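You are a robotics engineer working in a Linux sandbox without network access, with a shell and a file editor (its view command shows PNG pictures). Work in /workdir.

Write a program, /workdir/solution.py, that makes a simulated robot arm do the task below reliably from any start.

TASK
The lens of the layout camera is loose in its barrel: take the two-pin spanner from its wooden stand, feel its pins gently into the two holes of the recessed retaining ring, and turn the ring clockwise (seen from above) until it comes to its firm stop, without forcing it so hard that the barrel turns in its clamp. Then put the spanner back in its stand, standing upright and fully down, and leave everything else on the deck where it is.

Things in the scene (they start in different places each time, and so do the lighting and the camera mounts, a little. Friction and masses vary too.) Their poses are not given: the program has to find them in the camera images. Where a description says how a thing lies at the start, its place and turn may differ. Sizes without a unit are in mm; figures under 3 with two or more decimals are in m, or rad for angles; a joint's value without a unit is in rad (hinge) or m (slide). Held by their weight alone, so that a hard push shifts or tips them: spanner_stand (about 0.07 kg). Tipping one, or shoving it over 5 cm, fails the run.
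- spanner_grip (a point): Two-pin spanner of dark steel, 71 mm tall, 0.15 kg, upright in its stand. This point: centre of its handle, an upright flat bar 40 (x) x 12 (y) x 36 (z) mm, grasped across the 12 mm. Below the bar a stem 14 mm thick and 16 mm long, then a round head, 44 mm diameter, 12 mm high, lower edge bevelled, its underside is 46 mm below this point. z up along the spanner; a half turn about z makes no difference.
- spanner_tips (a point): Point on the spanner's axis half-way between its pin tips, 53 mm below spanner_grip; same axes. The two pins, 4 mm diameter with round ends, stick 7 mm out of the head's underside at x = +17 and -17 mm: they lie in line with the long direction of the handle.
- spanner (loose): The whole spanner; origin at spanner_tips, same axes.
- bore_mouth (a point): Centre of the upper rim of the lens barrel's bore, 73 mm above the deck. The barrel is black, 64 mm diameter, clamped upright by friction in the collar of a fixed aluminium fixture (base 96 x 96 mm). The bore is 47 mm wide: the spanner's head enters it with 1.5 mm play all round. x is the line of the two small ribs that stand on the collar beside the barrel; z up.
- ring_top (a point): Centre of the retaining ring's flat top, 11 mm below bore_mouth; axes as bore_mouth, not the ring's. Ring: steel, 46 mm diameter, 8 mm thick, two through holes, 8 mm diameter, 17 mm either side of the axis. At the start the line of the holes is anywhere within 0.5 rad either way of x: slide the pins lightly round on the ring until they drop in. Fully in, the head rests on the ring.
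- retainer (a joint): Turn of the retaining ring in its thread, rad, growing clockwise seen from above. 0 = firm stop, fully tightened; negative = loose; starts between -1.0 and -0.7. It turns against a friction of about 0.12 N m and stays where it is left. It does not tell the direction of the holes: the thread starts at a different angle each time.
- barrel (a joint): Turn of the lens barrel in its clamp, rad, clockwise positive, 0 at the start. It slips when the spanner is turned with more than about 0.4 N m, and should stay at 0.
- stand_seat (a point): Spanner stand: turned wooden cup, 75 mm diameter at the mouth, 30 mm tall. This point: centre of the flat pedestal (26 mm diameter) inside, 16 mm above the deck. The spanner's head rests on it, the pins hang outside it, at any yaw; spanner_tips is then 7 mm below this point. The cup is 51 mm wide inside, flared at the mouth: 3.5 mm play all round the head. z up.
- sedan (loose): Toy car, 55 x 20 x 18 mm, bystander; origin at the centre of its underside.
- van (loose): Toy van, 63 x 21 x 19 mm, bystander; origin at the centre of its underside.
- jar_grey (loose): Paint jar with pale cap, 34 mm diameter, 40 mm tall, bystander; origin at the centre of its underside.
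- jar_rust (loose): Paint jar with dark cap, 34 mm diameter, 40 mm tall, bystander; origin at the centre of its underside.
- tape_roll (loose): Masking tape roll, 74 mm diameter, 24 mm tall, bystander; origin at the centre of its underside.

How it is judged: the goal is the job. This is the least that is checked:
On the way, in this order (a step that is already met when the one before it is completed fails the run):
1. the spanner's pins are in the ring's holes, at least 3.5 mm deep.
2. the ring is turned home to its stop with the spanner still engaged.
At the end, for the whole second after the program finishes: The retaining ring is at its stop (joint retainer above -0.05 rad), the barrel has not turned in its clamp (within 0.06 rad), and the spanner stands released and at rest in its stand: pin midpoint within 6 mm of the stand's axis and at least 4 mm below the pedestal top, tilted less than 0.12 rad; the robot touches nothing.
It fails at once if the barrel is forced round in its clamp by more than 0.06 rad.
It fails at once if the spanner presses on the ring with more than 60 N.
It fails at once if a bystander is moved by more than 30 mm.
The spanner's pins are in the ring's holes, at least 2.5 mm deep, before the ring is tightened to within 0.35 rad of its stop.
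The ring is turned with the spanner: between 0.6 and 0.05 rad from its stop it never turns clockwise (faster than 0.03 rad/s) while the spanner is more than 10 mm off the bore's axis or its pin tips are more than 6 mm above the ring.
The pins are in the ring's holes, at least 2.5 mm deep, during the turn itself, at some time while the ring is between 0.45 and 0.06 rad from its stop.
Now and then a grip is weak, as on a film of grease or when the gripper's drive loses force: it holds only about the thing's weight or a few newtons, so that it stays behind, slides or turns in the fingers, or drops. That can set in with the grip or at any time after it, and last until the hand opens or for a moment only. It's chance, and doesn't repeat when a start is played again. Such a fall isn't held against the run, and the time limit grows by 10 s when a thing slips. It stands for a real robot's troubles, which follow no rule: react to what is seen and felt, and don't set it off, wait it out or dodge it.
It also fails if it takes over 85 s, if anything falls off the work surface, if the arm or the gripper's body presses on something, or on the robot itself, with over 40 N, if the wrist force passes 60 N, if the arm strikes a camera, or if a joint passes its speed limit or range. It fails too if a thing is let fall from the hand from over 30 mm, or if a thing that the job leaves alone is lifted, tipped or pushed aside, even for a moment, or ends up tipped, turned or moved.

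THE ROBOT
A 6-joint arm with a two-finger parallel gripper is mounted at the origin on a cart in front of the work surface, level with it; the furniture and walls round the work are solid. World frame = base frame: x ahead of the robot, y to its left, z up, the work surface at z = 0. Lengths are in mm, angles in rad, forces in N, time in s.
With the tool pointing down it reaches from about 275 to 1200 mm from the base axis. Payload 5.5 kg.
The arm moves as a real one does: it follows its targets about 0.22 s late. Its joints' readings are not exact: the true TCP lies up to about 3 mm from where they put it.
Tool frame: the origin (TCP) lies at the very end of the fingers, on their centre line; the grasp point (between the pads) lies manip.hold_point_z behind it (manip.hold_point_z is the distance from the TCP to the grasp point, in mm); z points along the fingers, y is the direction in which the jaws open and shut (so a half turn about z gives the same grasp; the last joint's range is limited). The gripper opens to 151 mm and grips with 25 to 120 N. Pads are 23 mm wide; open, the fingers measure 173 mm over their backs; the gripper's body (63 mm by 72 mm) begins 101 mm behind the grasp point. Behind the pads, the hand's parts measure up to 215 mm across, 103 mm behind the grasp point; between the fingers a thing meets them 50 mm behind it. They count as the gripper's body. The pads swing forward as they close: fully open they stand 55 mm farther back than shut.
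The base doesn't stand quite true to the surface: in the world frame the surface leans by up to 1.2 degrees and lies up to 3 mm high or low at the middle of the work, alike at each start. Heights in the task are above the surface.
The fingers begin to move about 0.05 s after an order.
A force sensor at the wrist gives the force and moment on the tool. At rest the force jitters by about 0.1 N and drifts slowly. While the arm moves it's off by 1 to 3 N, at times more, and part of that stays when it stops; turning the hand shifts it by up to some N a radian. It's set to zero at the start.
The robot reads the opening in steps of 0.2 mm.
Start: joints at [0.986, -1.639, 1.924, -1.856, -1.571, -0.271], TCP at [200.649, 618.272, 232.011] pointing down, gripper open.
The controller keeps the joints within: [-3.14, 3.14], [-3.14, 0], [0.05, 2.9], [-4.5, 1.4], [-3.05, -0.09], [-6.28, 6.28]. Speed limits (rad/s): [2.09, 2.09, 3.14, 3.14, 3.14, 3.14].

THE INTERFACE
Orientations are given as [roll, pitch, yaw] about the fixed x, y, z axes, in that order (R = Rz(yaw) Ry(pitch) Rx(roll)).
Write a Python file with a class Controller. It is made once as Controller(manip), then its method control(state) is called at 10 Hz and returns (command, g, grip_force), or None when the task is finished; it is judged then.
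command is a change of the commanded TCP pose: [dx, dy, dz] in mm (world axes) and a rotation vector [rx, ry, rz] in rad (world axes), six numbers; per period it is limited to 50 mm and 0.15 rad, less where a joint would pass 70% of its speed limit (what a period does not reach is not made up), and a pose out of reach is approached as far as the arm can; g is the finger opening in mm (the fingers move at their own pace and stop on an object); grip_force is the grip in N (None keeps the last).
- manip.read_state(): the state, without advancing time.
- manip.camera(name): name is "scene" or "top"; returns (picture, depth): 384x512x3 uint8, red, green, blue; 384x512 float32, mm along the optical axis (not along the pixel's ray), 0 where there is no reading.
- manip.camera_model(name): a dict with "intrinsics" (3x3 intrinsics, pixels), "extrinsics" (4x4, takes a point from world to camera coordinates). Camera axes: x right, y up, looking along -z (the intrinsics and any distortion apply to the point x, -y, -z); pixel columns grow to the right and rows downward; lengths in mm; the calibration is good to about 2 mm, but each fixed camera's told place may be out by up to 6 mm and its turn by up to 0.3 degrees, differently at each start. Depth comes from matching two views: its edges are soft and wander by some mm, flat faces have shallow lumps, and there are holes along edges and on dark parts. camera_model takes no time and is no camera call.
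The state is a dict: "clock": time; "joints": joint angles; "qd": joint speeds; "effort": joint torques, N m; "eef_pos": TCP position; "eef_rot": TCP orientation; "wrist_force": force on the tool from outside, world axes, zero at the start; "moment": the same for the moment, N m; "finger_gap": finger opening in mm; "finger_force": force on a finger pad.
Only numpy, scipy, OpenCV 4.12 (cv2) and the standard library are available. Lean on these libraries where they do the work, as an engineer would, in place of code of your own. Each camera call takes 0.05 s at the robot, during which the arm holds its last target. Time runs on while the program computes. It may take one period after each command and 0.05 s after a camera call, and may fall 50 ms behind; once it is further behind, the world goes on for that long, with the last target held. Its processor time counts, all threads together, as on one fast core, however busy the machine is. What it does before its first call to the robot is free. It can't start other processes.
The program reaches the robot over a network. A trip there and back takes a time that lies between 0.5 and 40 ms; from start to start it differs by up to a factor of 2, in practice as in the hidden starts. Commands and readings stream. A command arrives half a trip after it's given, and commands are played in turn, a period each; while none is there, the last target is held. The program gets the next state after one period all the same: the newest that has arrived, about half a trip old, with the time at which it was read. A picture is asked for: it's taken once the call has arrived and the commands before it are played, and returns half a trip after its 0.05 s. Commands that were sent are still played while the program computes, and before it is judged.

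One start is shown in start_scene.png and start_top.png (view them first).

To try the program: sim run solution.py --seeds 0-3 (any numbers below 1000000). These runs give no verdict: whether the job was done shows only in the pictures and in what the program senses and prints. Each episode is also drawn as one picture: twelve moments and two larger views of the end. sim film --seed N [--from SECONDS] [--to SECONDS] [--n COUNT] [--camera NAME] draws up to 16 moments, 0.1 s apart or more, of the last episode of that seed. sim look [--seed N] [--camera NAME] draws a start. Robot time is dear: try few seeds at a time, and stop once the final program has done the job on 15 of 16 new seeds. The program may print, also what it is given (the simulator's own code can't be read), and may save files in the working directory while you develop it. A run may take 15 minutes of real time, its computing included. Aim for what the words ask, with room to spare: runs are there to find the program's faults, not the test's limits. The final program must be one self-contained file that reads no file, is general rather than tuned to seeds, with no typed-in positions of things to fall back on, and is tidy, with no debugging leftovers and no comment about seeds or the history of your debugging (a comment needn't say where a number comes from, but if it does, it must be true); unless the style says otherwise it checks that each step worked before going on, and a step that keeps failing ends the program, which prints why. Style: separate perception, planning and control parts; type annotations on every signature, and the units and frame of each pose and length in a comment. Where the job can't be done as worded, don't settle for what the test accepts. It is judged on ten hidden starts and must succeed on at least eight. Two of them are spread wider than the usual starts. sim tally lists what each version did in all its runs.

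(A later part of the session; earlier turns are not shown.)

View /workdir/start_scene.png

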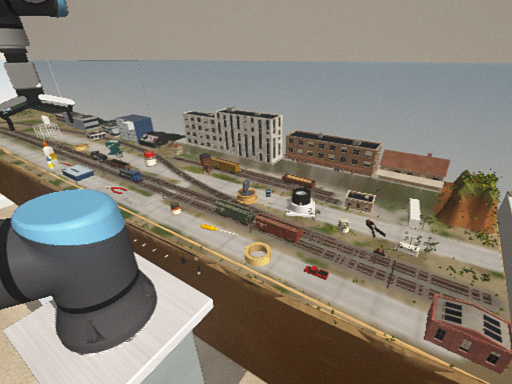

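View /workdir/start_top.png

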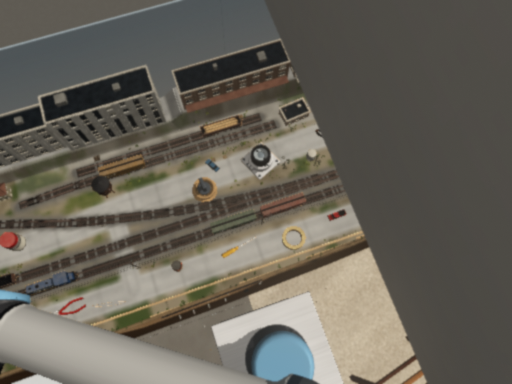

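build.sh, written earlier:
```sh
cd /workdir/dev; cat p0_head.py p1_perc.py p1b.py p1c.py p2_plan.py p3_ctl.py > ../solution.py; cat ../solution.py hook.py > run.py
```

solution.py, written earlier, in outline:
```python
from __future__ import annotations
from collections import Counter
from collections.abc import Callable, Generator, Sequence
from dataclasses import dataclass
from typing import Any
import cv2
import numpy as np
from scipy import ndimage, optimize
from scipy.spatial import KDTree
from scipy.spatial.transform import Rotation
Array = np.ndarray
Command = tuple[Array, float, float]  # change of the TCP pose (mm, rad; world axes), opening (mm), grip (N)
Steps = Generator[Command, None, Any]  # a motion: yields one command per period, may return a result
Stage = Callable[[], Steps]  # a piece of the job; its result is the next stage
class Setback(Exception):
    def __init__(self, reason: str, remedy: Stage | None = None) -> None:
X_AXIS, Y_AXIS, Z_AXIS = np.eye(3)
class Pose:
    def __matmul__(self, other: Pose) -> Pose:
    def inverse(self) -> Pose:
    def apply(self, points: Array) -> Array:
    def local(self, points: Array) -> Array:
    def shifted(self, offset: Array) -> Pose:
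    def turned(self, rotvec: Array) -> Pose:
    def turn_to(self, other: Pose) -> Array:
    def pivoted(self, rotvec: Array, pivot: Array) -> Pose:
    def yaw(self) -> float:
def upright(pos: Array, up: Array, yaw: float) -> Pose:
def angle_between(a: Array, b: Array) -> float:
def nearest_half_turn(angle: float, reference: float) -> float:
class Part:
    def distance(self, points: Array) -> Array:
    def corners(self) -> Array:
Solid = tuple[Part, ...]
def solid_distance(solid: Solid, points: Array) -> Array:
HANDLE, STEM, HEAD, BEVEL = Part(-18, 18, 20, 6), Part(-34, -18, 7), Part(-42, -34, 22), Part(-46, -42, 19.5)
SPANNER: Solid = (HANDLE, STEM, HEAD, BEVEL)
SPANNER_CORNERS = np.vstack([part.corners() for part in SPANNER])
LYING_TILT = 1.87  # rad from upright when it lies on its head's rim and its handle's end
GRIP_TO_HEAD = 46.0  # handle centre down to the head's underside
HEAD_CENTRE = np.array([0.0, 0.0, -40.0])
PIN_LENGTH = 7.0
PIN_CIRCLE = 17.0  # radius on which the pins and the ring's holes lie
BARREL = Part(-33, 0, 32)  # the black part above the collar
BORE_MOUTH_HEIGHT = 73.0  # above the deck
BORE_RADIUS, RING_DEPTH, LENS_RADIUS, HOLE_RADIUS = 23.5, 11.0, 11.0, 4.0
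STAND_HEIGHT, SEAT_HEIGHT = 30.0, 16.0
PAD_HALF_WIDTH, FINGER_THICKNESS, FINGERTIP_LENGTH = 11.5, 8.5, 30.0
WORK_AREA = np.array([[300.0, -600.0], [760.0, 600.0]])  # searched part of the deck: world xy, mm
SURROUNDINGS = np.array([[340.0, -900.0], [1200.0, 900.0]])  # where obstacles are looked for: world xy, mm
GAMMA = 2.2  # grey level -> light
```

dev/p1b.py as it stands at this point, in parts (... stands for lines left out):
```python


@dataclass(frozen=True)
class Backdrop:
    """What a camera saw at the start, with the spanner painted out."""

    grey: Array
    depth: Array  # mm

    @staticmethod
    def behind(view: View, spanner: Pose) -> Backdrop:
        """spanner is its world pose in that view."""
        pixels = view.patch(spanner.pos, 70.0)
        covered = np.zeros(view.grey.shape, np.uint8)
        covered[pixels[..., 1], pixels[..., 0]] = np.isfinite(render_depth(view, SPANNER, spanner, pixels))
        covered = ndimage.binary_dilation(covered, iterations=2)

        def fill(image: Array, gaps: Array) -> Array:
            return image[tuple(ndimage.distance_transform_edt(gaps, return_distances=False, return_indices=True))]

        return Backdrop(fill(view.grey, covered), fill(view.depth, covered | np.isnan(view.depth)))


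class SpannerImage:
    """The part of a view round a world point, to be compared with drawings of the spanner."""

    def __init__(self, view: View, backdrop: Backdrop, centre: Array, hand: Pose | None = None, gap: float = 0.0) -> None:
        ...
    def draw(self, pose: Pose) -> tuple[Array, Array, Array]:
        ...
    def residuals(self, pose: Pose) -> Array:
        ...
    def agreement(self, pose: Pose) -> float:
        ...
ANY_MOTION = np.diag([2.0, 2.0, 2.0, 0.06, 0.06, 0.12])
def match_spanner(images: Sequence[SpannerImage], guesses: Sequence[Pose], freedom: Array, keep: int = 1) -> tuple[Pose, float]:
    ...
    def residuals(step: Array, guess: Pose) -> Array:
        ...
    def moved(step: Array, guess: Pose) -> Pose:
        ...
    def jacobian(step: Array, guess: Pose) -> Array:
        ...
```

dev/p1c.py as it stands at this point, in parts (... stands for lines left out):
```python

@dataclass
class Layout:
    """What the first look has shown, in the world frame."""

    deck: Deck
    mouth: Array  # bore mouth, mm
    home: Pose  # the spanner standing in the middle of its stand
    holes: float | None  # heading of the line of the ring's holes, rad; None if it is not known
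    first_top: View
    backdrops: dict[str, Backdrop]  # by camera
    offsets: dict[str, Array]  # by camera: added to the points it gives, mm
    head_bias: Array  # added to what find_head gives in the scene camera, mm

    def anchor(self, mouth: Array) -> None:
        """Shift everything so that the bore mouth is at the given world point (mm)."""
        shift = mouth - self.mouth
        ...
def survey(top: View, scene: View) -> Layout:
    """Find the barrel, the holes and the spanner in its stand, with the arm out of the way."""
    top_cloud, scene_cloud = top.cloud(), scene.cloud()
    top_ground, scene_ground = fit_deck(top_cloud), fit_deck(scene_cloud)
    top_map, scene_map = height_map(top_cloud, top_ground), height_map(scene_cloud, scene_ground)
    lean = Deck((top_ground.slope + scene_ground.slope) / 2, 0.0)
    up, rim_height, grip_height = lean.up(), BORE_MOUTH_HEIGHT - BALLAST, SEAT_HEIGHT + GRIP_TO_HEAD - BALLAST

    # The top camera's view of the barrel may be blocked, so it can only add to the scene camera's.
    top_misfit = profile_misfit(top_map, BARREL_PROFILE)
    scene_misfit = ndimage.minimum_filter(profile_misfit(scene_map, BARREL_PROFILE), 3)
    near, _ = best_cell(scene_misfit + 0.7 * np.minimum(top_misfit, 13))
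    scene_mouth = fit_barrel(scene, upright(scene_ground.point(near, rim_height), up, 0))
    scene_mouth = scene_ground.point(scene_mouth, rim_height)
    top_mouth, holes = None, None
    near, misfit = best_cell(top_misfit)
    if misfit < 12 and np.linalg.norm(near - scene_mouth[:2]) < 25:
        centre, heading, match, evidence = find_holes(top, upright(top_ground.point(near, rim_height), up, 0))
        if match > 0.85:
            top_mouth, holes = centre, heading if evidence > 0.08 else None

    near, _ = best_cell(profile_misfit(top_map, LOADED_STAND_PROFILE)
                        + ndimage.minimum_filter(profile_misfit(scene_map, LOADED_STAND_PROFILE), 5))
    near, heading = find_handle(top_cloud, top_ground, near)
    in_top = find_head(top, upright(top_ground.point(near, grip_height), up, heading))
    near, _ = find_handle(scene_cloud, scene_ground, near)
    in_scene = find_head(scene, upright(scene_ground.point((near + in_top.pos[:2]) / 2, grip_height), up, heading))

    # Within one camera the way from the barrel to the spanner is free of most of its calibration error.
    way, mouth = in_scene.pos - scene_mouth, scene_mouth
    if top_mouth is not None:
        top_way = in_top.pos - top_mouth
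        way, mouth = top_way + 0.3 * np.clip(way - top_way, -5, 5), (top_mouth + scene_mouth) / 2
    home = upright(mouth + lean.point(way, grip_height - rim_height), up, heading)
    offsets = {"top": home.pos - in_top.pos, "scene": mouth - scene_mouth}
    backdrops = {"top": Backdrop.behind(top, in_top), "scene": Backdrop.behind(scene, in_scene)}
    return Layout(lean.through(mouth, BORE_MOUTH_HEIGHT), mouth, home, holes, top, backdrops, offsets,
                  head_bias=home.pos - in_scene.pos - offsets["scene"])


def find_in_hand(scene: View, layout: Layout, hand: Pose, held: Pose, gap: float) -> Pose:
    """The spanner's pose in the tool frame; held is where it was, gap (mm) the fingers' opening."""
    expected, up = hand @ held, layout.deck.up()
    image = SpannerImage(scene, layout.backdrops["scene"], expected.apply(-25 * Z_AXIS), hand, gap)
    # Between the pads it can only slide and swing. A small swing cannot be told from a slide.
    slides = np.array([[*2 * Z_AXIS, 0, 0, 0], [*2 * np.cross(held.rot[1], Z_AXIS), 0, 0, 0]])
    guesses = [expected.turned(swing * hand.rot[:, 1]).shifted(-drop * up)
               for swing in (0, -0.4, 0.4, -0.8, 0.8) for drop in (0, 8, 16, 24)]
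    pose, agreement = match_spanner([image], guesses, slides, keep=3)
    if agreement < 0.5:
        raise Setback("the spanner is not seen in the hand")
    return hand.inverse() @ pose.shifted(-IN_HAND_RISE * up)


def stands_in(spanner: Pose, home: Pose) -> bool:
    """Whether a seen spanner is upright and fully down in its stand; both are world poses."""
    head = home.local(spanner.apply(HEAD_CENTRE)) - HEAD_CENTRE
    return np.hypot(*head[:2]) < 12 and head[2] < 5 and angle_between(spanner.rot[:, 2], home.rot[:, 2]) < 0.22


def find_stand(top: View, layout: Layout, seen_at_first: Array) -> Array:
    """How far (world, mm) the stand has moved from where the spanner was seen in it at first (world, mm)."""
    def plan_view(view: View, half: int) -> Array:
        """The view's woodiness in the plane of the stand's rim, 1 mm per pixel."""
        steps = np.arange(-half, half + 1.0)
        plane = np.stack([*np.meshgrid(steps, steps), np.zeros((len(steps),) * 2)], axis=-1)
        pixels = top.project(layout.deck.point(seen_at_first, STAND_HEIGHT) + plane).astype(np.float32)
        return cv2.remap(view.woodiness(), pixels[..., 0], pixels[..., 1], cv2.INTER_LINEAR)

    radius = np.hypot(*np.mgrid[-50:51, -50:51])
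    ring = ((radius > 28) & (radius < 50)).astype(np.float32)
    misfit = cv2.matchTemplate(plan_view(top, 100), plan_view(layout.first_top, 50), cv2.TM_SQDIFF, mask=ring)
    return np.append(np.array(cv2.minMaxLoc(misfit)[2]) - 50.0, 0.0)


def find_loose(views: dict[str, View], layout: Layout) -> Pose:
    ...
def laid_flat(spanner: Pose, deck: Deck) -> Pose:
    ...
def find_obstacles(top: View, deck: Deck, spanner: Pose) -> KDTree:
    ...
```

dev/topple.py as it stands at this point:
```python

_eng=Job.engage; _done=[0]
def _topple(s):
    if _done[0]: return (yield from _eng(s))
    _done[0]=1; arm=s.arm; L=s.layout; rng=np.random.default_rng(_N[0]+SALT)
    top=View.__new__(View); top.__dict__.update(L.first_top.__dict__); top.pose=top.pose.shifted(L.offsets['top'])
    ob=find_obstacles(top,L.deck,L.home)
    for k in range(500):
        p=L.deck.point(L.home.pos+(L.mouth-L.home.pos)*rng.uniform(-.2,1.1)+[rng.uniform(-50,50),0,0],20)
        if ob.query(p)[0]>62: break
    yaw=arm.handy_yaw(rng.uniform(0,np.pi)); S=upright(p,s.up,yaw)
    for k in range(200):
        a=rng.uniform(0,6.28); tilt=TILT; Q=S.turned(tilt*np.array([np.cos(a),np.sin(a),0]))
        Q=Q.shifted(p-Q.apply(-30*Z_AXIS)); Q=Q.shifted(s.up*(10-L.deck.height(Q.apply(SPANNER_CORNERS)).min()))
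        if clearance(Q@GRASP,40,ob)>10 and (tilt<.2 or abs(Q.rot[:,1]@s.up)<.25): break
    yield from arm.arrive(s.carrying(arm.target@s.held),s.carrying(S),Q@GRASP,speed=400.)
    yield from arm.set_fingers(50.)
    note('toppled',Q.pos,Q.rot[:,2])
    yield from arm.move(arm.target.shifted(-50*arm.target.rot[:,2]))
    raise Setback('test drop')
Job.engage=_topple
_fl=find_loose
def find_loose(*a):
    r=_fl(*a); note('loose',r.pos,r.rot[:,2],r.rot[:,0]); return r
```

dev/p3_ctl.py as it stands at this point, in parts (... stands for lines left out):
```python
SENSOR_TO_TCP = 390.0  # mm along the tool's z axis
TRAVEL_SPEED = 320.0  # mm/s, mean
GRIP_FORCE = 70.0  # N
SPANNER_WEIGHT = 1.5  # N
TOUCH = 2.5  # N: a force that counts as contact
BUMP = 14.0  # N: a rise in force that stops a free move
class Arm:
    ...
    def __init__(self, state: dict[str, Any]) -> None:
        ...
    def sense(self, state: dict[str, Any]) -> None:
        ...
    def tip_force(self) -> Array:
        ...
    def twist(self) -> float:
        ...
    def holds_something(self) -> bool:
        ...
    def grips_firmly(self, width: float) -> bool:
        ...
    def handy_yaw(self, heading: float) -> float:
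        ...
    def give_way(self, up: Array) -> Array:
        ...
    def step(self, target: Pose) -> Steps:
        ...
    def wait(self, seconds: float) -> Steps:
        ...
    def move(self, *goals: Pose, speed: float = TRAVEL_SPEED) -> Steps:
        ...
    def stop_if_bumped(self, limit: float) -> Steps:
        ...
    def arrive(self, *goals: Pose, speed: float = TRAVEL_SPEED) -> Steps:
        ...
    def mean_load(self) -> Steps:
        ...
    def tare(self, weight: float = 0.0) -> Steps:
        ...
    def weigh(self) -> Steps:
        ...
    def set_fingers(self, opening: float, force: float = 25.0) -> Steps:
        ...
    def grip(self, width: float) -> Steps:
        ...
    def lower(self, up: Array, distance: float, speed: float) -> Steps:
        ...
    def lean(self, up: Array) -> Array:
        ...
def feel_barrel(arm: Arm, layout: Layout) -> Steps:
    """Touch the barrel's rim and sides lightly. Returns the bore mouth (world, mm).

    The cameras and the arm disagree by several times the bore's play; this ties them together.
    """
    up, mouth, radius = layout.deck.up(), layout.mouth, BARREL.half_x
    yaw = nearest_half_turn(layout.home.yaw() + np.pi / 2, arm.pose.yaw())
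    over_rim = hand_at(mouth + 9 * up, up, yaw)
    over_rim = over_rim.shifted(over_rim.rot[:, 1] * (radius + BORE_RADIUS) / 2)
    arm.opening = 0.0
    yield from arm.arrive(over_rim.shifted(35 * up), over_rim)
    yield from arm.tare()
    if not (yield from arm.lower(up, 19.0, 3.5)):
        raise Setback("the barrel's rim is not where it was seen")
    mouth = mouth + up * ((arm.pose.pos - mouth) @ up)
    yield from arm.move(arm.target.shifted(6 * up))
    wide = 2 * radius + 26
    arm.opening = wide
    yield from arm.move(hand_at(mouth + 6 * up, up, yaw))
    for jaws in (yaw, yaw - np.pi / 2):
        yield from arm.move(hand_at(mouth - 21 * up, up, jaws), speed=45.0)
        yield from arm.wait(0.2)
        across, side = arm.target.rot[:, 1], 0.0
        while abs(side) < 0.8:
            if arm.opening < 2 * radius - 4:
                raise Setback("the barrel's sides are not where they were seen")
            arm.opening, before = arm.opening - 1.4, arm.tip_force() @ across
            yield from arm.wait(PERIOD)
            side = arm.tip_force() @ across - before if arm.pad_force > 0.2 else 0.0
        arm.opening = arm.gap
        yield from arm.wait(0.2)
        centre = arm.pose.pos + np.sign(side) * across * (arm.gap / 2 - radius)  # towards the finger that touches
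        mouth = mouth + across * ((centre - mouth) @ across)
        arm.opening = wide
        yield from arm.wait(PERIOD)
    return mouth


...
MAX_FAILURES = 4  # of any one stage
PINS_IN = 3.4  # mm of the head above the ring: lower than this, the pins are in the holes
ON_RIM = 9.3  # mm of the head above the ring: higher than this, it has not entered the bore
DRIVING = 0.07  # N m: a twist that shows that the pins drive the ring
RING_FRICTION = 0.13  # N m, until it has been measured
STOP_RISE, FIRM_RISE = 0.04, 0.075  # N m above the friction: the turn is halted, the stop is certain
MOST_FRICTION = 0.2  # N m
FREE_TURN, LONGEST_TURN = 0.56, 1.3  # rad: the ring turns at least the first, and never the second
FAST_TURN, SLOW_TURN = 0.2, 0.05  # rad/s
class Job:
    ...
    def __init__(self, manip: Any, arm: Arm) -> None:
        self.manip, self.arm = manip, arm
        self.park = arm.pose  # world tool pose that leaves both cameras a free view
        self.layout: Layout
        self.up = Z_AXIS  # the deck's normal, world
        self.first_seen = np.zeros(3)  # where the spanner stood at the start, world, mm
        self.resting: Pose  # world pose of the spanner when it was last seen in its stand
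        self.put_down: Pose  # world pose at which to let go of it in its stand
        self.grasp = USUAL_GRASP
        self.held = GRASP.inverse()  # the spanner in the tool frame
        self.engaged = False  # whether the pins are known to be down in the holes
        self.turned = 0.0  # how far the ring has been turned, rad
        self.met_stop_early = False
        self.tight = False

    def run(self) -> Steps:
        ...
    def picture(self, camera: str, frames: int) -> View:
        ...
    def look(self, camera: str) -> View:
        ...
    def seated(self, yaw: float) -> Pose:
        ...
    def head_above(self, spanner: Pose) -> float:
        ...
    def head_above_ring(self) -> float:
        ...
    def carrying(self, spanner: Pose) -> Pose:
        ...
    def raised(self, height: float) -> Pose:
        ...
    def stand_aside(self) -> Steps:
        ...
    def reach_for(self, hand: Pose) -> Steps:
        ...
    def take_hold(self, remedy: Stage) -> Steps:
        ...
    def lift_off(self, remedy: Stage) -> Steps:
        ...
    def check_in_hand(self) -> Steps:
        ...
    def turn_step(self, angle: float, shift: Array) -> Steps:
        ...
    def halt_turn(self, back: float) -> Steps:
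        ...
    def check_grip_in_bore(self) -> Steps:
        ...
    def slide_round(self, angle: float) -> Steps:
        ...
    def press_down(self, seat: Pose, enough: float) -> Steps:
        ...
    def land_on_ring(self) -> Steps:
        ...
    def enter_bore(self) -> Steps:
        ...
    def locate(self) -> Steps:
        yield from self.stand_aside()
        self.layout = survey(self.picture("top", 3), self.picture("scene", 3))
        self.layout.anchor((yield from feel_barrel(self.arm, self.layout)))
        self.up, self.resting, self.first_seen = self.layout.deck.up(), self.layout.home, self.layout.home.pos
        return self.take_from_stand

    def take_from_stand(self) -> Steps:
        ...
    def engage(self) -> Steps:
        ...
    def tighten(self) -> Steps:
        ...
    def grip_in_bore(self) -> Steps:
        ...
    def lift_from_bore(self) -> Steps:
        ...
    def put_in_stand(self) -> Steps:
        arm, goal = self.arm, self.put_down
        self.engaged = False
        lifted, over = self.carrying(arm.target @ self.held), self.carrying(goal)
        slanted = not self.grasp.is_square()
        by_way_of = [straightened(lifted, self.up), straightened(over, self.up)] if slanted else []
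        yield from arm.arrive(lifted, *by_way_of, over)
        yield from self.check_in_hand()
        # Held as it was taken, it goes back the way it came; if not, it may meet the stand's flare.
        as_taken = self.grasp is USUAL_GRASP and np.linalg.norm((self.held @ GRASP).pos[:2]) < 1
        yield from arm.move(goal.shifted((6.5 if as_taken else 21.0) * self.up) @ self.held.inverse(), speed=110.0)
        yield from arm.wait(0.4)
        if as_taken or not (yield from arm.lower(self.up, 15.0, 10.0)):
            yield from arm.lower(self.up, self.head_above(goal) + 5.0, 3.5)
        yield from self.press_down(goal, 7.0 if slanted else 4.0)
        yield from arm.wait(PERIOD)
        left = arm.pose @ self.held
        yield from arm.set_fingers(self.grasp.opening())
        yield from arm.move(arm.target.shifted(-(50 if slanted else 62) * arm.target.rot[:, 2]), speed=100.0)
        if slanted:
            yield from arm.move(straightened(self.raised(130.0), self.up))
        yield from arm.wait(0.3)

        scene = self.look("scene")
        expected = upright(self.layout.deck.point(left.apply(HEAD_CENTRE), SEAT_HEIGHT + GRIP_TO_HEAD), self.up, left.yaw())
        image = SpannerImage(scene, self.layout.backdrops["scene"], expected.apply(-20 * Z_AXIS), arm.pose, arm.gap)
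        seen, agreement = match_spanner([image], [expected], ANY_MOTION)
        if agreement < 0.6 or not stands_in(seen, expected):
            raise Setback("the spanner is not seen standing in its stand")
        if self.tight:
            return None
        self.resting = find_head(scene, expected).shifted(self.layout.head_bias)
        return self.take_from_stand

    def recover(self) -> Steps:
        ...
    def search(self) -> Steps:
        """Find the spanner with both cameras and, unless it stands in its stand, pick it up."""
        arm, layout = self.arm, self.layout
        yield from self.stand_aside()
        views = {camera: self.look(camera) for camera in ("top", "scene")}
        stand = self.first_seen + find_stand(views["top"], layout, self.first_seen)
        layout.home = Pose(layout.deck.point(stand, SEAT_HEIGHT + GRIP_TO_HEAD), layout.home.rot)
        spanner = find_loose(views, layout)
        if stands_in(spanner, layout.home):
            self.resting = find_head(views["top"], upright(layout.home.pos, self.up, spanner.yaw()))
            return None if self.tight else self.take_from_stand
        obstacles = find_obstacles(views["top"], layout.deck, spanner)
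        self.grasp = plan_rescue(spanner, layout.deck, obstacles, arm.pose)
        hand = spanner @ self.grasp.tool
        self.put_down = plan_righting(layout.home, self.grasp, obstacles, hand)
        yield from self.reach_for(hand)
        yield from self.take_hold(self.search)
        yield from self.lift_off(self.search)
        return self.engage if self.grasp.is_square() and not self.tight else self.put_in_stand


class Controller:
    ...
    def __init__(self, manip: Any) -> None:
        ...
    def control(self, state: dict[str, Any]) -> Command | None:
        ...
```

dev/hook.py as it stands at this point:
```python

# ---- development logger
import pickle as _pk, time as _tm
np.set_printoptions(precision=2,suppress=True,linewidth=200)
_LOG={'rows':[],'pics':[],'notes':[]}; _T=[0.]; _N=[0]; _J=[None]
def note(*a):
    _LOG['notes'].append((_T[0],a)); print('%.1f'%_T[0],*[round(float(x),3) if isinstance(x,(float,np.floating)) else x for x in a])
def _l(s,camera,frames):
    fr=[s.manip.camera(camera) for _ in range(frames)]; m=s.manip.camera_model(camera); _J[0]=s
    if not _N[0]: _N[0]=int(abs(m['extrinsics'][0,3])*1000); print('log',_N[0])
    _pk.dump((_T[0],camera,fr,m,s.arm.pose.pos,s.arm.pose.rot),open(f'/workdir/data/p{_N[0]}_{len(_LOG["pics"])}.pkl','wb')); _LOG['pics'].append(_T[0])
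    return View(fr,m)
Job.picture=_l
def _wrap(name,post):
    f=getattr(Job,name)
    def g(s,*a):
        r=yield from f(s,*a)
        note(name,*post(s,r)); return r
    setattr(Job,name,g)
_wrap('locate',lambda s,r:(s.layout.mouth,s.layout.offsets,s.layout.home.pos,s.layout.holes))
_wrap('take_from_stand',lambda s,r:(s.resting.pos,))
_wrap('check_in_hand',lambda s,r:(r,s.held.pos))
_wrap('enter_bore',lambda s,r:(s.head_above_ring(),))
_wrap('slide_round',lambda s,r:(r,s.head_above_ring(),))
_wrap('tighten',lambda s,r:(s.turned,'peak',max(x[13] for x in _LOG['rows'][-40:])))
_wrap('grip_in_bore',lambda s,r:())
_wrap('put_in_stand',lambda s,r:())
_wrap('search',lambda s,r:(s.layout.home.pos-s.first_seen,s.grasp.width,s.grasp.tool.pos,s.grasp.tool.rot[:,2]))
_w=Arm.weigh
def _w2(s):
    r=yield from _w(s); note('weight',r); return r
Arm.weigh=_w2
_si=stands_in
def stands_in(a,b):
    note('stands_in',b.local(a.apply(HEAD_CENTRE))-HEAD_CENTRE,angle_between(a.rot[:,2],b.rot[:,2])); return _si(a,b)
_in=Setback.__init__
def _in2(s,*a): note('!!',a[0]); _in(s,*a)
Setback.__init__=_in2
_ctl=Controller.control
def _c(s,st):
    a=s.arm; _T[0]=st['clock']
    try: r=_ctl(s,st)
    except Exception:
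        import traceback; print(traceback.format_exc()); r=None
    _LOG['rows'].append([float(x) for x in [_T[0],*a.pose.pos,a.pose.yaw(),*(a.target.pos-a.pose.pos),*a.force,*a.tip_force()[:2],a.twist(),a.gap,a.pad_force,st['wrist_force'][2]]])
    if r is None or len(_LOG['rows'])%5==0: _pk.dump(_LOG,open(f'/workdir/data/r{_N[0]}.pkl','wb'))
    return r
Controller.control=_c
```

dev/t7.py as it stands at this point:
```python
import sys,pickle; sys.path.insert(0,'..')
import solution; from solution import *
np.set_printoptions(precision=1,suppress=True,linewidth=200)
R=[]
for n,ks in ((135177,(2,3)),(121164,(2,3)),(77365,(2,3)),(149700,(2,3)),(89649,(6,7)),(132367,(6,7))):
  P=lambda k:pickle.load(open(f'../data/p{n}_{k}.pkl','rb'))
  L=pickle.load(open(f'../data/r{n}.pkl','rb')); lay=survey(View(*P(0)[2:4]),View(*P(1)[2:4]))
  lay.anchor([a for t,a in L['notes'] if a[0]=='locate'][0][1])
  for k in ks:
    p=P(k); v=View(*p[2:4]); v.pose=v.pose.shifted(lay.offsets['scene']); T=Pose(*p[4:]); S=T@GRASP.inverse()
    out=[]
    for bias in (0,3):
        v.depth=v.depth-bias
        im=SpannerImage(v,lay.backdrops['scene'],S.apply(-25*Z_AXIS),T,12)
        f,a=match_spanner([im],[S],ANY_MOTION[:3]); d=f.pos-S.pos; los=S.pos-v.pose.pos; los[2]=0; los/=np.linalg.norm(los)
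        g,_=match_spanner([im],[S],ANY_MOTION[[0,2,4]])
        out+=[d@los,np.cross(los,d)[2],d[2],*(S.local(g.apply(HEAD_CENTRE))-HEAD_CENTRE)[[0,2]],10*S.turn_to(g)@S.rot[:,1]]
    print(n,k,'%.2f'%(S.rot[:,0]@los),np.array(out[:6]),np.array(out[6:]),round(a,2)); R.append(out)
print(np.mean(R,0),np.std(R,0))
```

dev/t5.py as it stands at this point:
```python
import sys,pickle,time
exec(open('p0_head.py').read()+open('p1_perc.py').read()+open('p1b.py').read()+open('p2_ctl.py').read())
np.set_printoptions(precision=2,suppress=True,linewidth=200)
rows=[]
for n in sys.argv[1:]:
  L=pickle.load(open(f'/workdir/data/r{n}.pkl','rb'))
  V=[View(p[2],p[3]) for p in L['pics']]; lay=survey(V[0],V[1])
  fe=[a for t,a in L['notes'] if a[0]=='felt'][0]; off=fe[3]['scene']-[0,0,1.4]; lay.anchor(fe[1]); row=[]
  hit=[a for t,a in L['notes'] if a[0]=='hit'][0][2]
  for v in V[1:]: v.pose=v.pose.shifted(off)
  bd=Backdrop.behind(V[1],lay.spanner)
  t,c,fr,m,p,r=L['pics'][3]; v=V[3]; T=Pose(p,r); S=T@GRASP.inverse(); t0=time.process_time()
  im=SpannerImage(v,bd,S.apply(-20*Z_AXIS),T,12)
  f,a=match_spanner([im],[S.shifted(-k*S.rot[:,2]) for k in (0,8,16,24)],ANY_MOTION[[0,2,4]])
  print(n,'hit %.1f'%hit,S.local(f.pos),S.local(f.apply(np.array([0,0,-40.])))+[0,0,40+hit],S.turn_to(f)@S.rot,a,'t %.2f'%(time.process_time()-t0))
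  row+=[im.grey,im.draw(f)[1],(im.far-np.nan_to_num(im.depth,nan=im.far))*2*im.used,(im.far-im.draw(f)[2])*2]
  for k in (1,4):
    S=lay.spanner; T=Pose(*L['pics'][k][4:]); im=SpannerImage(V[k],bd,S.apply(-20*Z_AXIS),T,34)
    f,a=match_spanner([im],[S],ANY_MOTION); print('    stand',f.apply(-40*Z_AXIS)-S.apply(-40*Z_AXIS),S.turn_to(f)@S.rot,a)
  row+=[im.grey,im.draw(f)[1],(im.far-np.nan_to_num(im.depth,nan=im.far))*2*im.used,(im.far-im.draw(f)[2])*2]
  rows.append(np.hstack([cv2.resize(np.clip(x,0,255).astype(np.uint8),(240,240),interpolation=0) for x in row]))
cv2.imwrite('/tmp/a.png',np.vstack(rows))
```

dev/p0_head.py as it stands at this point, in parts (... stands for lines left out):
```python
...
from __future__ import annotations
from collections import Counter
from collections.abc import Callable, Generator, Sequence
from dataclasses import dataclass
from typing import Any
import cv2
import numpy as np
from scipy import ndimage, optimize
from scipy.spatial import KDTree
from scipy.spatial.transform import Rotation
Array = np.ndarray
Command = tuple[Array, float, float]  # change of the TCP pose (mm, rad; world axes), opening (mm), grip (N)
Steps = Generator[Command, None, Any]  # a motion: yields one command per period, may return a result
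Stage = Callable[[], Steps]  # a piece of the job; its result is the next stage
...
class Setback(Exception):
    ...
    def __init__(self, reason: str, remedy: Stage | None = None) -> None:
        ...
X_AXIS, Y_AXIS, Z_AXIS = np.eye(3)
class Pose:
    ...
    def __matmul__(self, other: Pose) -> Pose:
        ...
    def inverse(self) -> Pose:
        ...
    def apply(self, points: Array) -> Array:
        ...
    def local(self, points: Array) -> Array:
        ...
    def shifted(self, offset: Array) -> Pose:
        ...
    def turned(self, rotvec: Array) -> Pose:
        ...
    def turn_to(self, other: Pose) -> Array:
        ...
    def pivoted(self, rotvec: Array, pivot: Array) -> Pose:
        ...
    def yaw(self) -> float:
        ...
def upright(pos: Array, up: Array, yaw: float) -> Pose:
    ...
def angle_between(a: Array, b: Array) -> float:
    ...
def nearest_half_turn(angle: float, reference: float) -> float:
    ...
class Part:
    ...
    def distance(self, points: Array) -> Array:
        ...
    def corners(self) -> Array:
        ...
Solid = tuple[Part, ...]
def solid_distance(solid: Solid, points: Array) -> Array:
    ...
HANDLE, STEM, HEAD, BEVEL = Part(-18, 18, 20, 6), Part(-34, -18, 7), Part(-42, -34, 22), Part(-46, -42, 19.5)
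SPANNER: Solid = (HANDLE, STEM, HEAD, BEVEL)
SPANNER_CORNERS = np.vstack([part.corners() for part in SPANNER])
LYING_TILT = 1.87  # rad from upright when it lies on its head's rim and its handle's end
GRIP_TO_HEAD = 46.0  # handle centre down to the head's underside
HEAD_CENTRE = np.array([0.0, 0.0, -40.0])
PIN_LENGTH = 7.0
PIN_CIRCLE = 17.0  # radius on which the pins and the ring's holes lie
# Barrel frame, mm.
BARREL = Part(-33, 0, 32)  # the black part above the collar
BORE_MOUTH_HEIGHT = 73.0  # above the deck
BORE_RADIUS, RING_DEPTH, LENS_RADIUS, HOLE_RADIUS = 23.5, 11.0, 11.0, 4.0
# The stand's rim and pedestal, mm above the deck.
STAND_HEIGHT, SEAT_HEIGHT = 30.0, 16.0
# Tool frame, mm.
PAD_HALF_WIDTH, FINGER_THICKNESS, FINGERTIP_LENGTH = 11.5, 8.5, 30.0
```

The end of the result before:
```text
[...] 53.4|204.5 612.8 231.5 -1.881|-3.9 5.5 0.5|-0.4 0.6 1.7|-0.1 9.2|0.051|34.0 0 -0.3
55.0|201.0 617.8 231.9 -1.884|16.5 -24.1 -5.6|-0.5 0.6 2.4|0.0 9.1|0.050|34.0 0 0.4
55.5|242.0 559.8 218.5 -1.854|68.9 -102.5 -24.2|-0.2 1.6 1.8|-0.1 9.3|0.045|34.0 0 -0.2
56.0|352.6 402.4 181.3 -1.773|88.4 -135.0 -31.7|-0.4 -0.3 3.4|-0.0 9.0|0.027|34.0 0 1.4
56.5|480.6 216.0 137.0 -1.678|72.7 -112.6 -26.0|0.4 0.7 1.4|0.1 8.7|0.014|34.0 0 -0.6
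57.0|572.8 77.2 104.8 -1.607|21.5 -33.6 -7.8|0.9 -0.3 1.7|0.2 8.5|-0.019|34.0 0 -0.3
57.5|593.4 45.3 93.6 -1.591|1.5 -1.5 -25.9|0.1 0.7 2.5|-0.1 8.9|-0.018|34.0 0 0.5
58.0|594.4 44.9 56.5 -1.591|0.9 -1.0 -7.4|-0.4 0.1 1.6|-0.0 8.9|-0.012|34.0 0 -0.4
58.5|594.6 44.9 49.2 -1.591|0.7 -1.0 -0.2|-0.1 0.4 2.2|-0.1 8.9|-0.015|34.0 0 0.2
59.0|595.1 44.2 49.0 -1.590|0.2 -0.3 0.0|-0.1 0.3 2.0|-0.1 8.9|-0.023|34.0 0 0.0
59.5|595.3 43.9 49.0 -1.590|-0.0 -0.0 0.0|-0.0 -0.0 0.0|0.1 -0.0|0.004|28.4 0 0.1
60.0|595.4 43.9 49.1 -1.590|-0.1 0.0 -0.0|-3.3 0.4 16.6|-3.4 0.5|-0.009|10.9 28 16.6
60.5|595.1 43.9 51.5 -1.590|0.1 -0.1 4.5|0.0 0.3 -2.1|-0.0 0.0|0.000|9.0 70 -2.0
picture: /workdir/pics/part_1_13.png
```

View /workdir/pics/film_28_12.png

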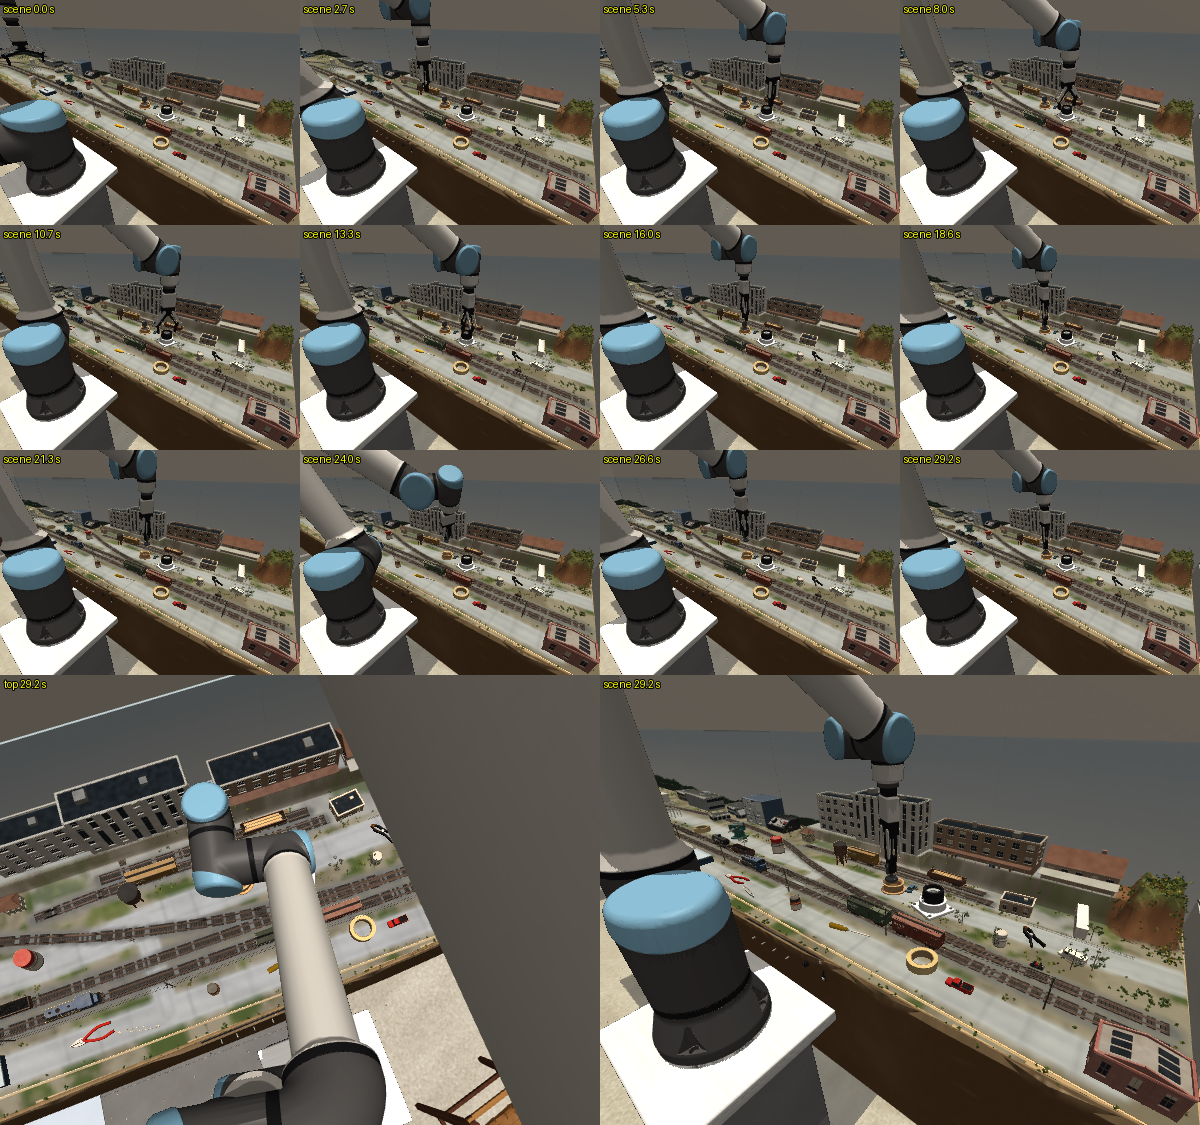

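```bash
cd /workdir/dev; cat > ed.py <<'E'
def sub(f,*pairs):
    s=open(f).read()
    for a,b in pairs:
        assert s.count(a)==1,(f,a,s.count(a))
        s=s.replace(a,b)
    open(f,'w').write(s)
def between(f,a,b,new):
    s=open(f).read(); i=s.index(a); j=s.index(b,i); open(f,'w').write(s[:i]+new+s[j:])
E
python3 - <<'E'
from ed import *
sub('p1b.py',("    depth: Array  # mm\n","    depth: Array  # mm\n    woodiness: Array\n"),
("        return Backdrop(fill(view.grey, covered), fill(view.depth, covered | np.isnan(view.depth)))","        return Backdrop(fill(view.grey, covered), fill(view.depth, covered | np.isnan(view.depth)),\n                        fill(view.woodiness(), covered))"))
between('p1c.py',"def find_stand(","def find_loose",'''def find_stand(view: View, backdrop: Backdrop, layout: Layout) -> Array:
    """How far (world, mm) the stand has moved since the first look."""
    def plan_view(image: Array, half: int) -> Array:
        """The image laid out in the plane of the stand's rim, 1 mm per pixel."""
        steps = np.arange(-half, half + 1.0)
        plane = np.stack([*np.meshgrid(steps, steps), np.zeros((len(steps),) * 2)], axis=-1)
        pixels = view.project(layout.deck.point(layout.home.pos, STAND_HEIGHT) + plane).astype(np.float32)
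        return cv2.remap(image, pixels[..., 0], pixels[..., 1], cv2.INTER_LINEAR)

    radius = np.hypot(*np.mgrid[-50:51, -50:51])
    ring = ((radius > 28) & (radius < 50)).astype(np.float32)
    misfit = cv2.matchTemplate(plan_view(view.woodiness(), 100), plan_view(backdrop.woodiness, 50), cv2.TM_SQDIFF, mask=ring)
    shift = np.array(cv2.minMaxLoc(misfit)[2]) - 50.0
    return np.append(shift, shift @ layout.deck.slope)


''')
sub('p1c.py',("    first_top: View\n",""),("holes, top, backdrops","holes, backdrops"),("standing in the middle of its stand","standing in its stand at the first look"))
sub('p3_ctl.py',
("        self.first_seen = np.zeros(3)  # where the spanner stood at the start, world, mm\n","        self.stand_shift = np.zeros(3)  # how far the stand has moved since the first look, world, mm\n"),
("self.up, self.resting, self.first_seen = self.layout.deck.up(), self.layout.home, self.layout.home.pos","self.up, self.resting = self.layout.deck.up(), self.layout.home"),
("""        stand = self.first_seen + find_stand(views["top"], layout, self.first_seen)
        layout.home = Pose(layout.deck.point(stand, SEAT_HEIGHT + GRIP_TO_HEAD), layout.home.rot)
""","""        home = layout.home.shifted(find_stand(views["top"], layout.backdrops["top"], layout))
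"""),
("stands_in(spanner, layout.home)","stands_in(spanner, home)"),("upright(layout.home.pos, self.up, spanner.yaw())","upright(home.pos, self.up, spanner.yaw())"),
("plan_righting(layout.home,","plan_righting(home,"),
("        self.stand_shift = np.zeros(3)  # how far the stand has moved since the first look, world, mm\n",""),
("""        # Held as it was taken, it goes back the way it came; if not, it may meet the stand's flare.
        as_taken = self.grasp is USUAL_GRASP and np.linalg.norm((self.held @ GRASP).pos[:2]) < 1
        yield from arm.move(goal.shifted((6.5 if as_taken else 21.0) * self.up) @ self.held.inverse(), speed=110.0)
        yield from arm.wait(0.4)
        if as_taken or not (yield from arm.lower(self.up, 15.0, 10.0)):
""","""        home = layout.home.shifted(find_stand(self.look("scene"), layout.backdrops["scene"], layout))
        astray = home.apply(HEAD_CENTRE) - goal.apply(HEAD_CENTRE)
        if np.linalg.norm(astray) > 7:
            goal = goal.shifted(astray)
        yield from arm.move(goal.shifted((STAND_HEIGHT - SEAT_HEIGHT + PIN_LENGTH + 2) * self.up) @ self.held.inverse())
        yield from arm.wait(0.3)
        if not (yield from arm.lower(self.up, 18.0, 11.0)):
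"""),
("        arm, goal = self.arm, self.put_down\n","        arm, layout, goal = self.arm, self.layout, self.put_down\n"),
("""        yield from arm.wait(PERIOD)
        left =""","""        if self.head_above(goal) > 11:
            raise Setback("the spanner does not go down into its stand")
        yield from arm.wait(PERIOD)
        left ="""),
("upright(self.layout.deck.point(left","upright(layout.deck.point(left"),('SpannerImage(scene, self.layout.backdrops["scene"]','SpannerImage(scene, layout.backdrops["scene"]'),("shifted(self.layout.head_bias)","shifted(layout.head_bias)"),
("match_spanner([image], [expected], ANY_MOTION)","match_spanner([image], [expected], ANY_MOTION[[0, 1, 2, 5]])"),
("agreement < 0.6 or not stands_in","agreement < 0.65 or not stands_in"),
)
sub('hook.py',("s.layout.home.pos-s.first_seen,",""),("_in=Setback","""_fs=find_stand
def find_stand(*a):
    r=_fs(*a); note('stand',r); return r
_ms=match_spanner
def match_spanner(*a,**k):
    r=_ms(*a,**k); print('     agree %.2f'%r[1]); return r
_in=Setback"""))
sub('topple.py',("top=View.__new__(View); top.__dict__.update(L.first_top.__dict__);","top=View(*_pk.load(open(f'/workdir/data/p{_N[0]}_0.pkl','rb'))[2:4]);"),
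("rng.uniform(-.2,1.1)+[rng.uniform(-50,50),0,0]","rng.uniform(-.2,1.1)+[rng.uniform(-50,50),k*.4,0]"),
("abs(Q.rot[:,1]@s.up)<.25","abs(Q.rot[:,0]@s.up)<.3"))
E
sh build.sh; cat > t8.py <<'E'
import sys,pickle; sys.path.insert(0,'..')
import solution; from solution import *
np.set_printoptions(precision=1,suppress=True,linewidth=200)
for n,ks in ((135177,(2,3,4)),(121164,(2,3,4)),(77365,(2,3,4)),(149700,(2,3,4)),(89649,(2,4,7)),(132367,(2,4,7)),(92379,(2,3)),(109542,(4,5,6,7))):
  P=lambda k:pickle.load(open(f'../data/p{n}_{k}.pkl','rb'))
  L=pickle.load(open(f'../data/r{n}.pkl','rb')); lay=survey(View(*P(0)[2:4]),View(*P(1)[2:4]))
  lay.anchor([a for t,a in L['notes'] if a[0]=='locate'][0][1]); print(n,end=' ')
  for k in ks:
    p=P(k); v=View(*p[2:4]); v.pose=v.pose.shifted(lay.offsets[p[1]]); print(p[1],find_stand(v,lay.backdrops[p[1]],lay)[:2],end=' ')
  print()
E
python3 t8.py; cd ..;  sim run dev/run_topple.py --seeds 14-15
```

```text
135177 scene [-5. -4.] scene [-4. -4.] scene [-8. -7.] 
121164 scene [-1.  0.] scene [0. 1.] scene [-2. -2.] 
77365 scene [-3. -3.] scene [-3. -2.] scene [-3. -2.] 
149700 scene [1. 1.] scene [2. 1.] scene [0. 0.] 
89649 top [1. 0.] scene [0. 0.] scene [1. 1.] 
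132367 top [1. 0.] scene [-1. -1.] scene [-1. -1.] 
92379 scene [ -5. -22.] scene [ -5. -23.] 
109542 scene [-4. -2.] scene [-5. -3.] top [1. 0.] scene [-6. -4.] 
seed 14: ran (83.68 s, 1.39 s of it while the program computed)
  peaks (forces smoothed over 0.04 s; joint_speed as a share of its limit): {'wrist_N': 13.47, 'joint_speed': 0.63}
  printed:
    log 109496
    14.9 locate [ 598.98 -292.37   72.21] {'top': array([ 0.59, -8.12,  0.47]), 'scene': array([ 0.25, -5.35, -1.29])} [567.19 235.47  64.66] 0.602
    20.7 weight 1.149
    20.7 take_from_stand [567.19 235.47  64.66]
    24.5 toppled [ 596.95 -158.82   56.2 ] [-0.72 -0.14  0.68]
    25.1 !! test drop
    Setback: test drop.
    29.5 stand [1.   0.   0.02]
         agree 0.98
    29.5 loose [ 614.79 -163.41   51.3 ] [-0.33 -0.18  0.93] [ 0.45 -0.89 -0.02]
    29.5 stands_in [-112.59  379.97   -8.56] 0.366
    37.8 weight 1.269
    37.8 search 12 [  1.63   0.   -12.06] [ 0.2   0.   -0.98]
         agree 0.98
    41.5 check_in_hand [-0.45  0.   -1.15] [  0.68   0.   -11.58]
    41.5 stand [-3.   -4.   -0.09]
         agree 0.93
    48.2 stands_in [-0.06 -4.53  1.36] 0.0
    48.2 put_in_stand
    52.1 weight 1.477
    52.1 take_from_stand [567.13 235.35  63.6 ]
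         agree 0.92
    55.4 check_in_hand [ 0.54 -0.   -1.07] [  0.     0.   -13.46]
    62.2 enter_bore 0.108
    71.8 tighten 0.877 peak 0.23
    72.8 weight 1.446
         agree 0.97
    75.9 check_in_hand [ 0.13  0.   -0.44] [  0.     0.   -13.24]
    75.9 stand [-5.   -5.   -0.13]
         agree 0.97
    82.2 stands_in [-0.97 -1.11  0.64] 0.0
    82.2 put_in_stand
    The ring is at its stop and the spanner is back in its stand.
seed 15: ran (70.93 s, 1.28 s of it while the program computed)
  peaks (forces smoothed over 0.04 s; joint_speed as a share of its limit): {'wrist_N': 16.03, 'joint_speed': 0.58}
  printed:
    log 92987
    15.5 locate [ 605.9  -201.22   72.91] {'top': array([ 1.91, -3.1 , -0.83]), 'scene': array([0.24, 5.29, 0.91])} [556.72 149.91  64.32] 2.499
    21.0 weight 1.851
    21.0 take_from_stand [556.72 149.91  64.32]
    24.8 toppled [550.04 -94.46  55.95] [-0.66 -0.31  0.68]
    25.4 !! test drop
    Setback: test drop.
    29.6 stand [1.   0.   0.02]
         agree 0.87
    29.6 loose [564.42 -79.18  49.44] [-0.32 -0.04  0.95] [0.06 1.   0.06]
    29.6 stands_in [-17.4  227.97 -10.95] 0.31
    37.6 weight 1.844
    37.6 search 12 [ -0.     0.   -12.23] [-0.  0. -1.]
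         agree 0.86
    41.2 check_in_hand [0.5  0.   0.21] [  0.     0.   -12.33]
    47.8 enter_bore 0.902
    57.6 tighten 0.898 peak 0.225
    58.6 weight 1.703
         agree 0.76
    63.0 check_in_hand [ 0.2  -0.   -0.14] [  0.     0.   -12.26]
    63.0 stand [-2.   -2.   -0.05]
         agree 0.87
    69.4 stands_in [ 1.64 -0.04 -1.38] 0.0
    69.4 put_in_stand
    The ring is at its stop and the spanner is back in its stand.
seed 14 drawn, picture: /workdir/pics/film_30_14.png
seed 15 drawn, picture: /workdir/pics/film_30_15.png
2 run
```

```bash
cd /workdir/dev; python3 - <<'E'
from ed import *
sub('p1b.py',("    woodiness: Array\n","    woodiness: Array  # NaN where the spanner was\n"),("fill(view.woodiness(), covered))","np.where(covered, np.nan, view.woodiness()))"))
between('p1c.py',"def find_stand(","def find_loose",'''def find_stand(view: View, backdrop: Backdrop, layout: Layout) -> Array:
    """How far (world, mm) the stand has moved since the first look."""
    rim = Pose(layout.deck.point(layout.home.pos, STAND_HEIGHT), layout.home.rot)
    reach, half = 50, 110  # mm: of the search, and of the first look's piece that is searched for
    steps = np.arange(-half - reach, half + reach + 1.0)
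    plane = np.stack([*np.meshgrid(steps, steps), np.zeros((len(steps),) * 2)], axis=-1)
    pixels = view.project(rim.pos + plane)[..., :2].astype(np.float32)  # of the rim's plane, 1 mm apart
    middle = pixels[reach:-reach, reach:-reach]
    now = cv2.remap(view.woodiness(), pixels, None, cv2.INTER_LINEAR)
    first = cv2.remap(backdrop.woodiness, middle, None, cv2.INTER_LINEAR)
    outside = np.hypot(*np.mgrid[-half:half + 1, -half:half + 1]) > 28  # the inside changes as the spanner leaves
    used = np.isfinite(render_depth(view, (STAND_AND_MARGIN,), rim, middle)) & np.isfinite(first) & outside
    misfit = cv2.matchTemplate(now, np.nan_to_num(first), cv2.TM_SQDIFF, mask=used.astype(np.float32))
    shift = np.array(cv2.minMaxLoc(misfit)[2], float) - reach
    return np.append(shift, shift @ layout.deck.slope)


''')
sub('p0_head.py',("STAND_HEIGHT, SEAT_HEIGHT = 30.0, 16.0\n","STAND_HEIGHT, SEAT_HEIGHT = 30.0, 16.0\nSTAND_AND_MARGIN = Part(-STAND_HEIGHT, 2, 46)  # from the centre of its rim, mm\n"))
sub('p3_ctl.py',("np.linalg.norm(astray) > 7","np.linalg.norm(astray) > 8"))
E
sh build.sh; sed -i 's/(109542,(4,5,6,7))/(109542,(4,5,6,7)),(109496,(2,3,4,5,6,7,8,9)),(92987,(2,3,4,5,6,7))/' t8.py; python3 t8.py
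cat > t9.py <<'E'
import sys,pickle,time; sys.path.insert(0,'..')
import solution; from solution import *
np.set_printoptions(precision=2,suppress=True,linewidth=200)
n=109496
P=lambda k:pickle.load(open(f'../data/p{n}_{k}.pkl','rb'))
L=pickle.load(open(f'../data/r{n}.pkl','rb')); lay=survey(View(*P(0)[2:4]),View(*P(1)[2:4]))
lay.anchor([a for t,a in L['notes'] if a[0]=='locate'][0][1]); V={}
for k in (2,3):
    p=P(k); v=View(*p[2:4]); v.pose=v.pose.shifted(lay.offsets[p[1]]); V[p[1]]=v
sp=find_loose(V,lay); ob=find_obstacles(V['top'],lay.deck,sp); hand=Pose(*P(2)[4:]); up=lay.deck.up()
print(sp.pos,clearance(sp@GRASP,34,ob), ob.query(sp.pos), sp.local(ob.data[ob.query(sp.pos,5)[1]]))
for xy in ((580,-150),(590,60),(640,0),(520,50)):
 for tilt in (LYING_TILT*X_AXIS,1.6*Y_AXIS):
  o=[]
  for h in np.arange(0,6.28,np.pi/6):
    S=upright(lay.deck.point(np.array(xy,float),20),up,h)@Pose(np.zeros(3),np.eye(3)).turned(tilt); S=S.shifted(-up*lay.deck.height(S.apply(SPANNER_CORNERS)).min())
    try:
        t=time.process_time(); g=plan_rescue(S,lay.deck,ob,hand); pd=plan_righting(lay.home,g,ob,S@g.tool)
        o.append('%d/%d/%d/%d'%(g.width,57.3*angle_between(-(S@g.tool).rot[:,2],up),57.3*angle_between(pd.rot[:,2],up),lay.deck.height((S@g.tool).pos)))
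    except Setback as e: o.append('X'+str(e)[20:25])
  print(xy,o,'%.2f'%(time.process_time()-t))
E
python3 t9.py
```

```text
135177 scene [0. 0.] scene [0. 0.] scene [0. 0.] 
121164 scene [0. 0.] scene [0. 0.] scene [0. 0.] 
77365 scene [0. 0.] scene [0. 0.] scene [0. 0.] 
149700 scene [0. 0.] scene [1. 0.] scene [0. 0.] 
89649 top [0. 0.] scene [0. 0.] scene [0. 0.] 
132367 top [0. 0.] scene [1. 0.] scene [1. 0.] 
92379 scene [  2. -15.] scene [  1. -16.] 
109542 scene [0. 0.] scene [0. 0.] top [0. 0.] scene [0. 0.] 
109496 top [0. 0.] scene [0. 0.] scene [1. 1.] scene [1. 1.] scene [1. 1.] scene [ 0. -1.] scene [0. 0.] scene [0. 0.] 
92987 top [0. 0.] scene [0. 0.] scene [0. 0.] scene [0. 0.] scene [0. 0.] scene [ 0. -1.] 
[ 614.79 -163.41   51.3 ] 3.3286682613444754 (31.724992593855156, np.int64(42297)) [[ 29.52  -4.95 -10.51]
 [ 30.76   3.87 -15.05]
 [ 30.55   5.57 -21.54]
 [ 35.83   0.88 -22.01]
 [ 31.25 -11.49 -28.41]]
(580, -150) ['Xtake ', 'Xtake ', '40/21/24/4', '40/26/18/5', '40/21/24/4', '40/32/12/7', '40/32/12/7', '40/32/12/7', '40/32/12/7', '40/32/12/7', '40/44/1/9', 'Xtake '] 0.00
(580, -150) ['12/17/12/13', '12/17/12/13', '12/17/12/13', '12/17/12/13', '12/17/12/13', '12/17/12/13', '12/17/12/13', '12/45/0/15', 'Xtake ', '12/17/12/13', 'Xtake ', '12/22/6/13'] 0.01
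(590, 60) ['40/44/1/9', '40/32/12/7', '40/32/12/7', '40/26/18/5', '40/32/12/7', '40/32/12/7', '40/32/12/7', '40/32/12/7', '40/44/1/9', '40/32/12/7', '40/32/12/7', '40/32/12/7'] 0.01
(590, 60) ['12/28/1/13', '12/17/12/13', '12/22/6/13', '12/22/6/13', 'Xtake ', '12/40/0/14', '12/28/1/13', '12/17/12/13', '12/34/0/14', '12/40/0/14', 'Xtake ', '12/34/0/14'] 0.02
(640, 0) ['Xtake ', '40/26/18/5', '40/26/18/5', '40/21/24/4', '40/21/24/4', '40/32/12/7', '40/32/12/7', '40/32/12/7', '40/32/12/7', '40/32/12/7', '40/32/12/7', '40/21/24/4'] 0.01
(640, 0) ['12/17/12/13', '12/17/12/13', '12/17/12/13', '12/17/12/13', '12/17/12/13', '12/17/12/13', '12/17/12/13', '12/17/12/13', '12/17/12/13', '12/17/12/13', '12/17/12/13', '12/17/12/13'] 0.01
(520, 50) ['40/38/6/8', '40/26/18/5', '40/32/12/7', '40/32/12/7', '40/38/6/8', '40/32/12/7', '40/44/1/9', '40/44/1/9', '40/38/6/8', '40/21/24/4', '40/26/18/5', '40/32/12/7'] 0.01
(520, 50) ['12/34/0/14', '12/40/0/14', '12/45/0/15', '12/28/1/13', '12/28/1/13', '12/17/12/13', '12/17/12/13', '12/17/12/13', '12/17/12/13', '12/17/12/13', '12/17/12/13', '12/17/12/13'] 0.01
```

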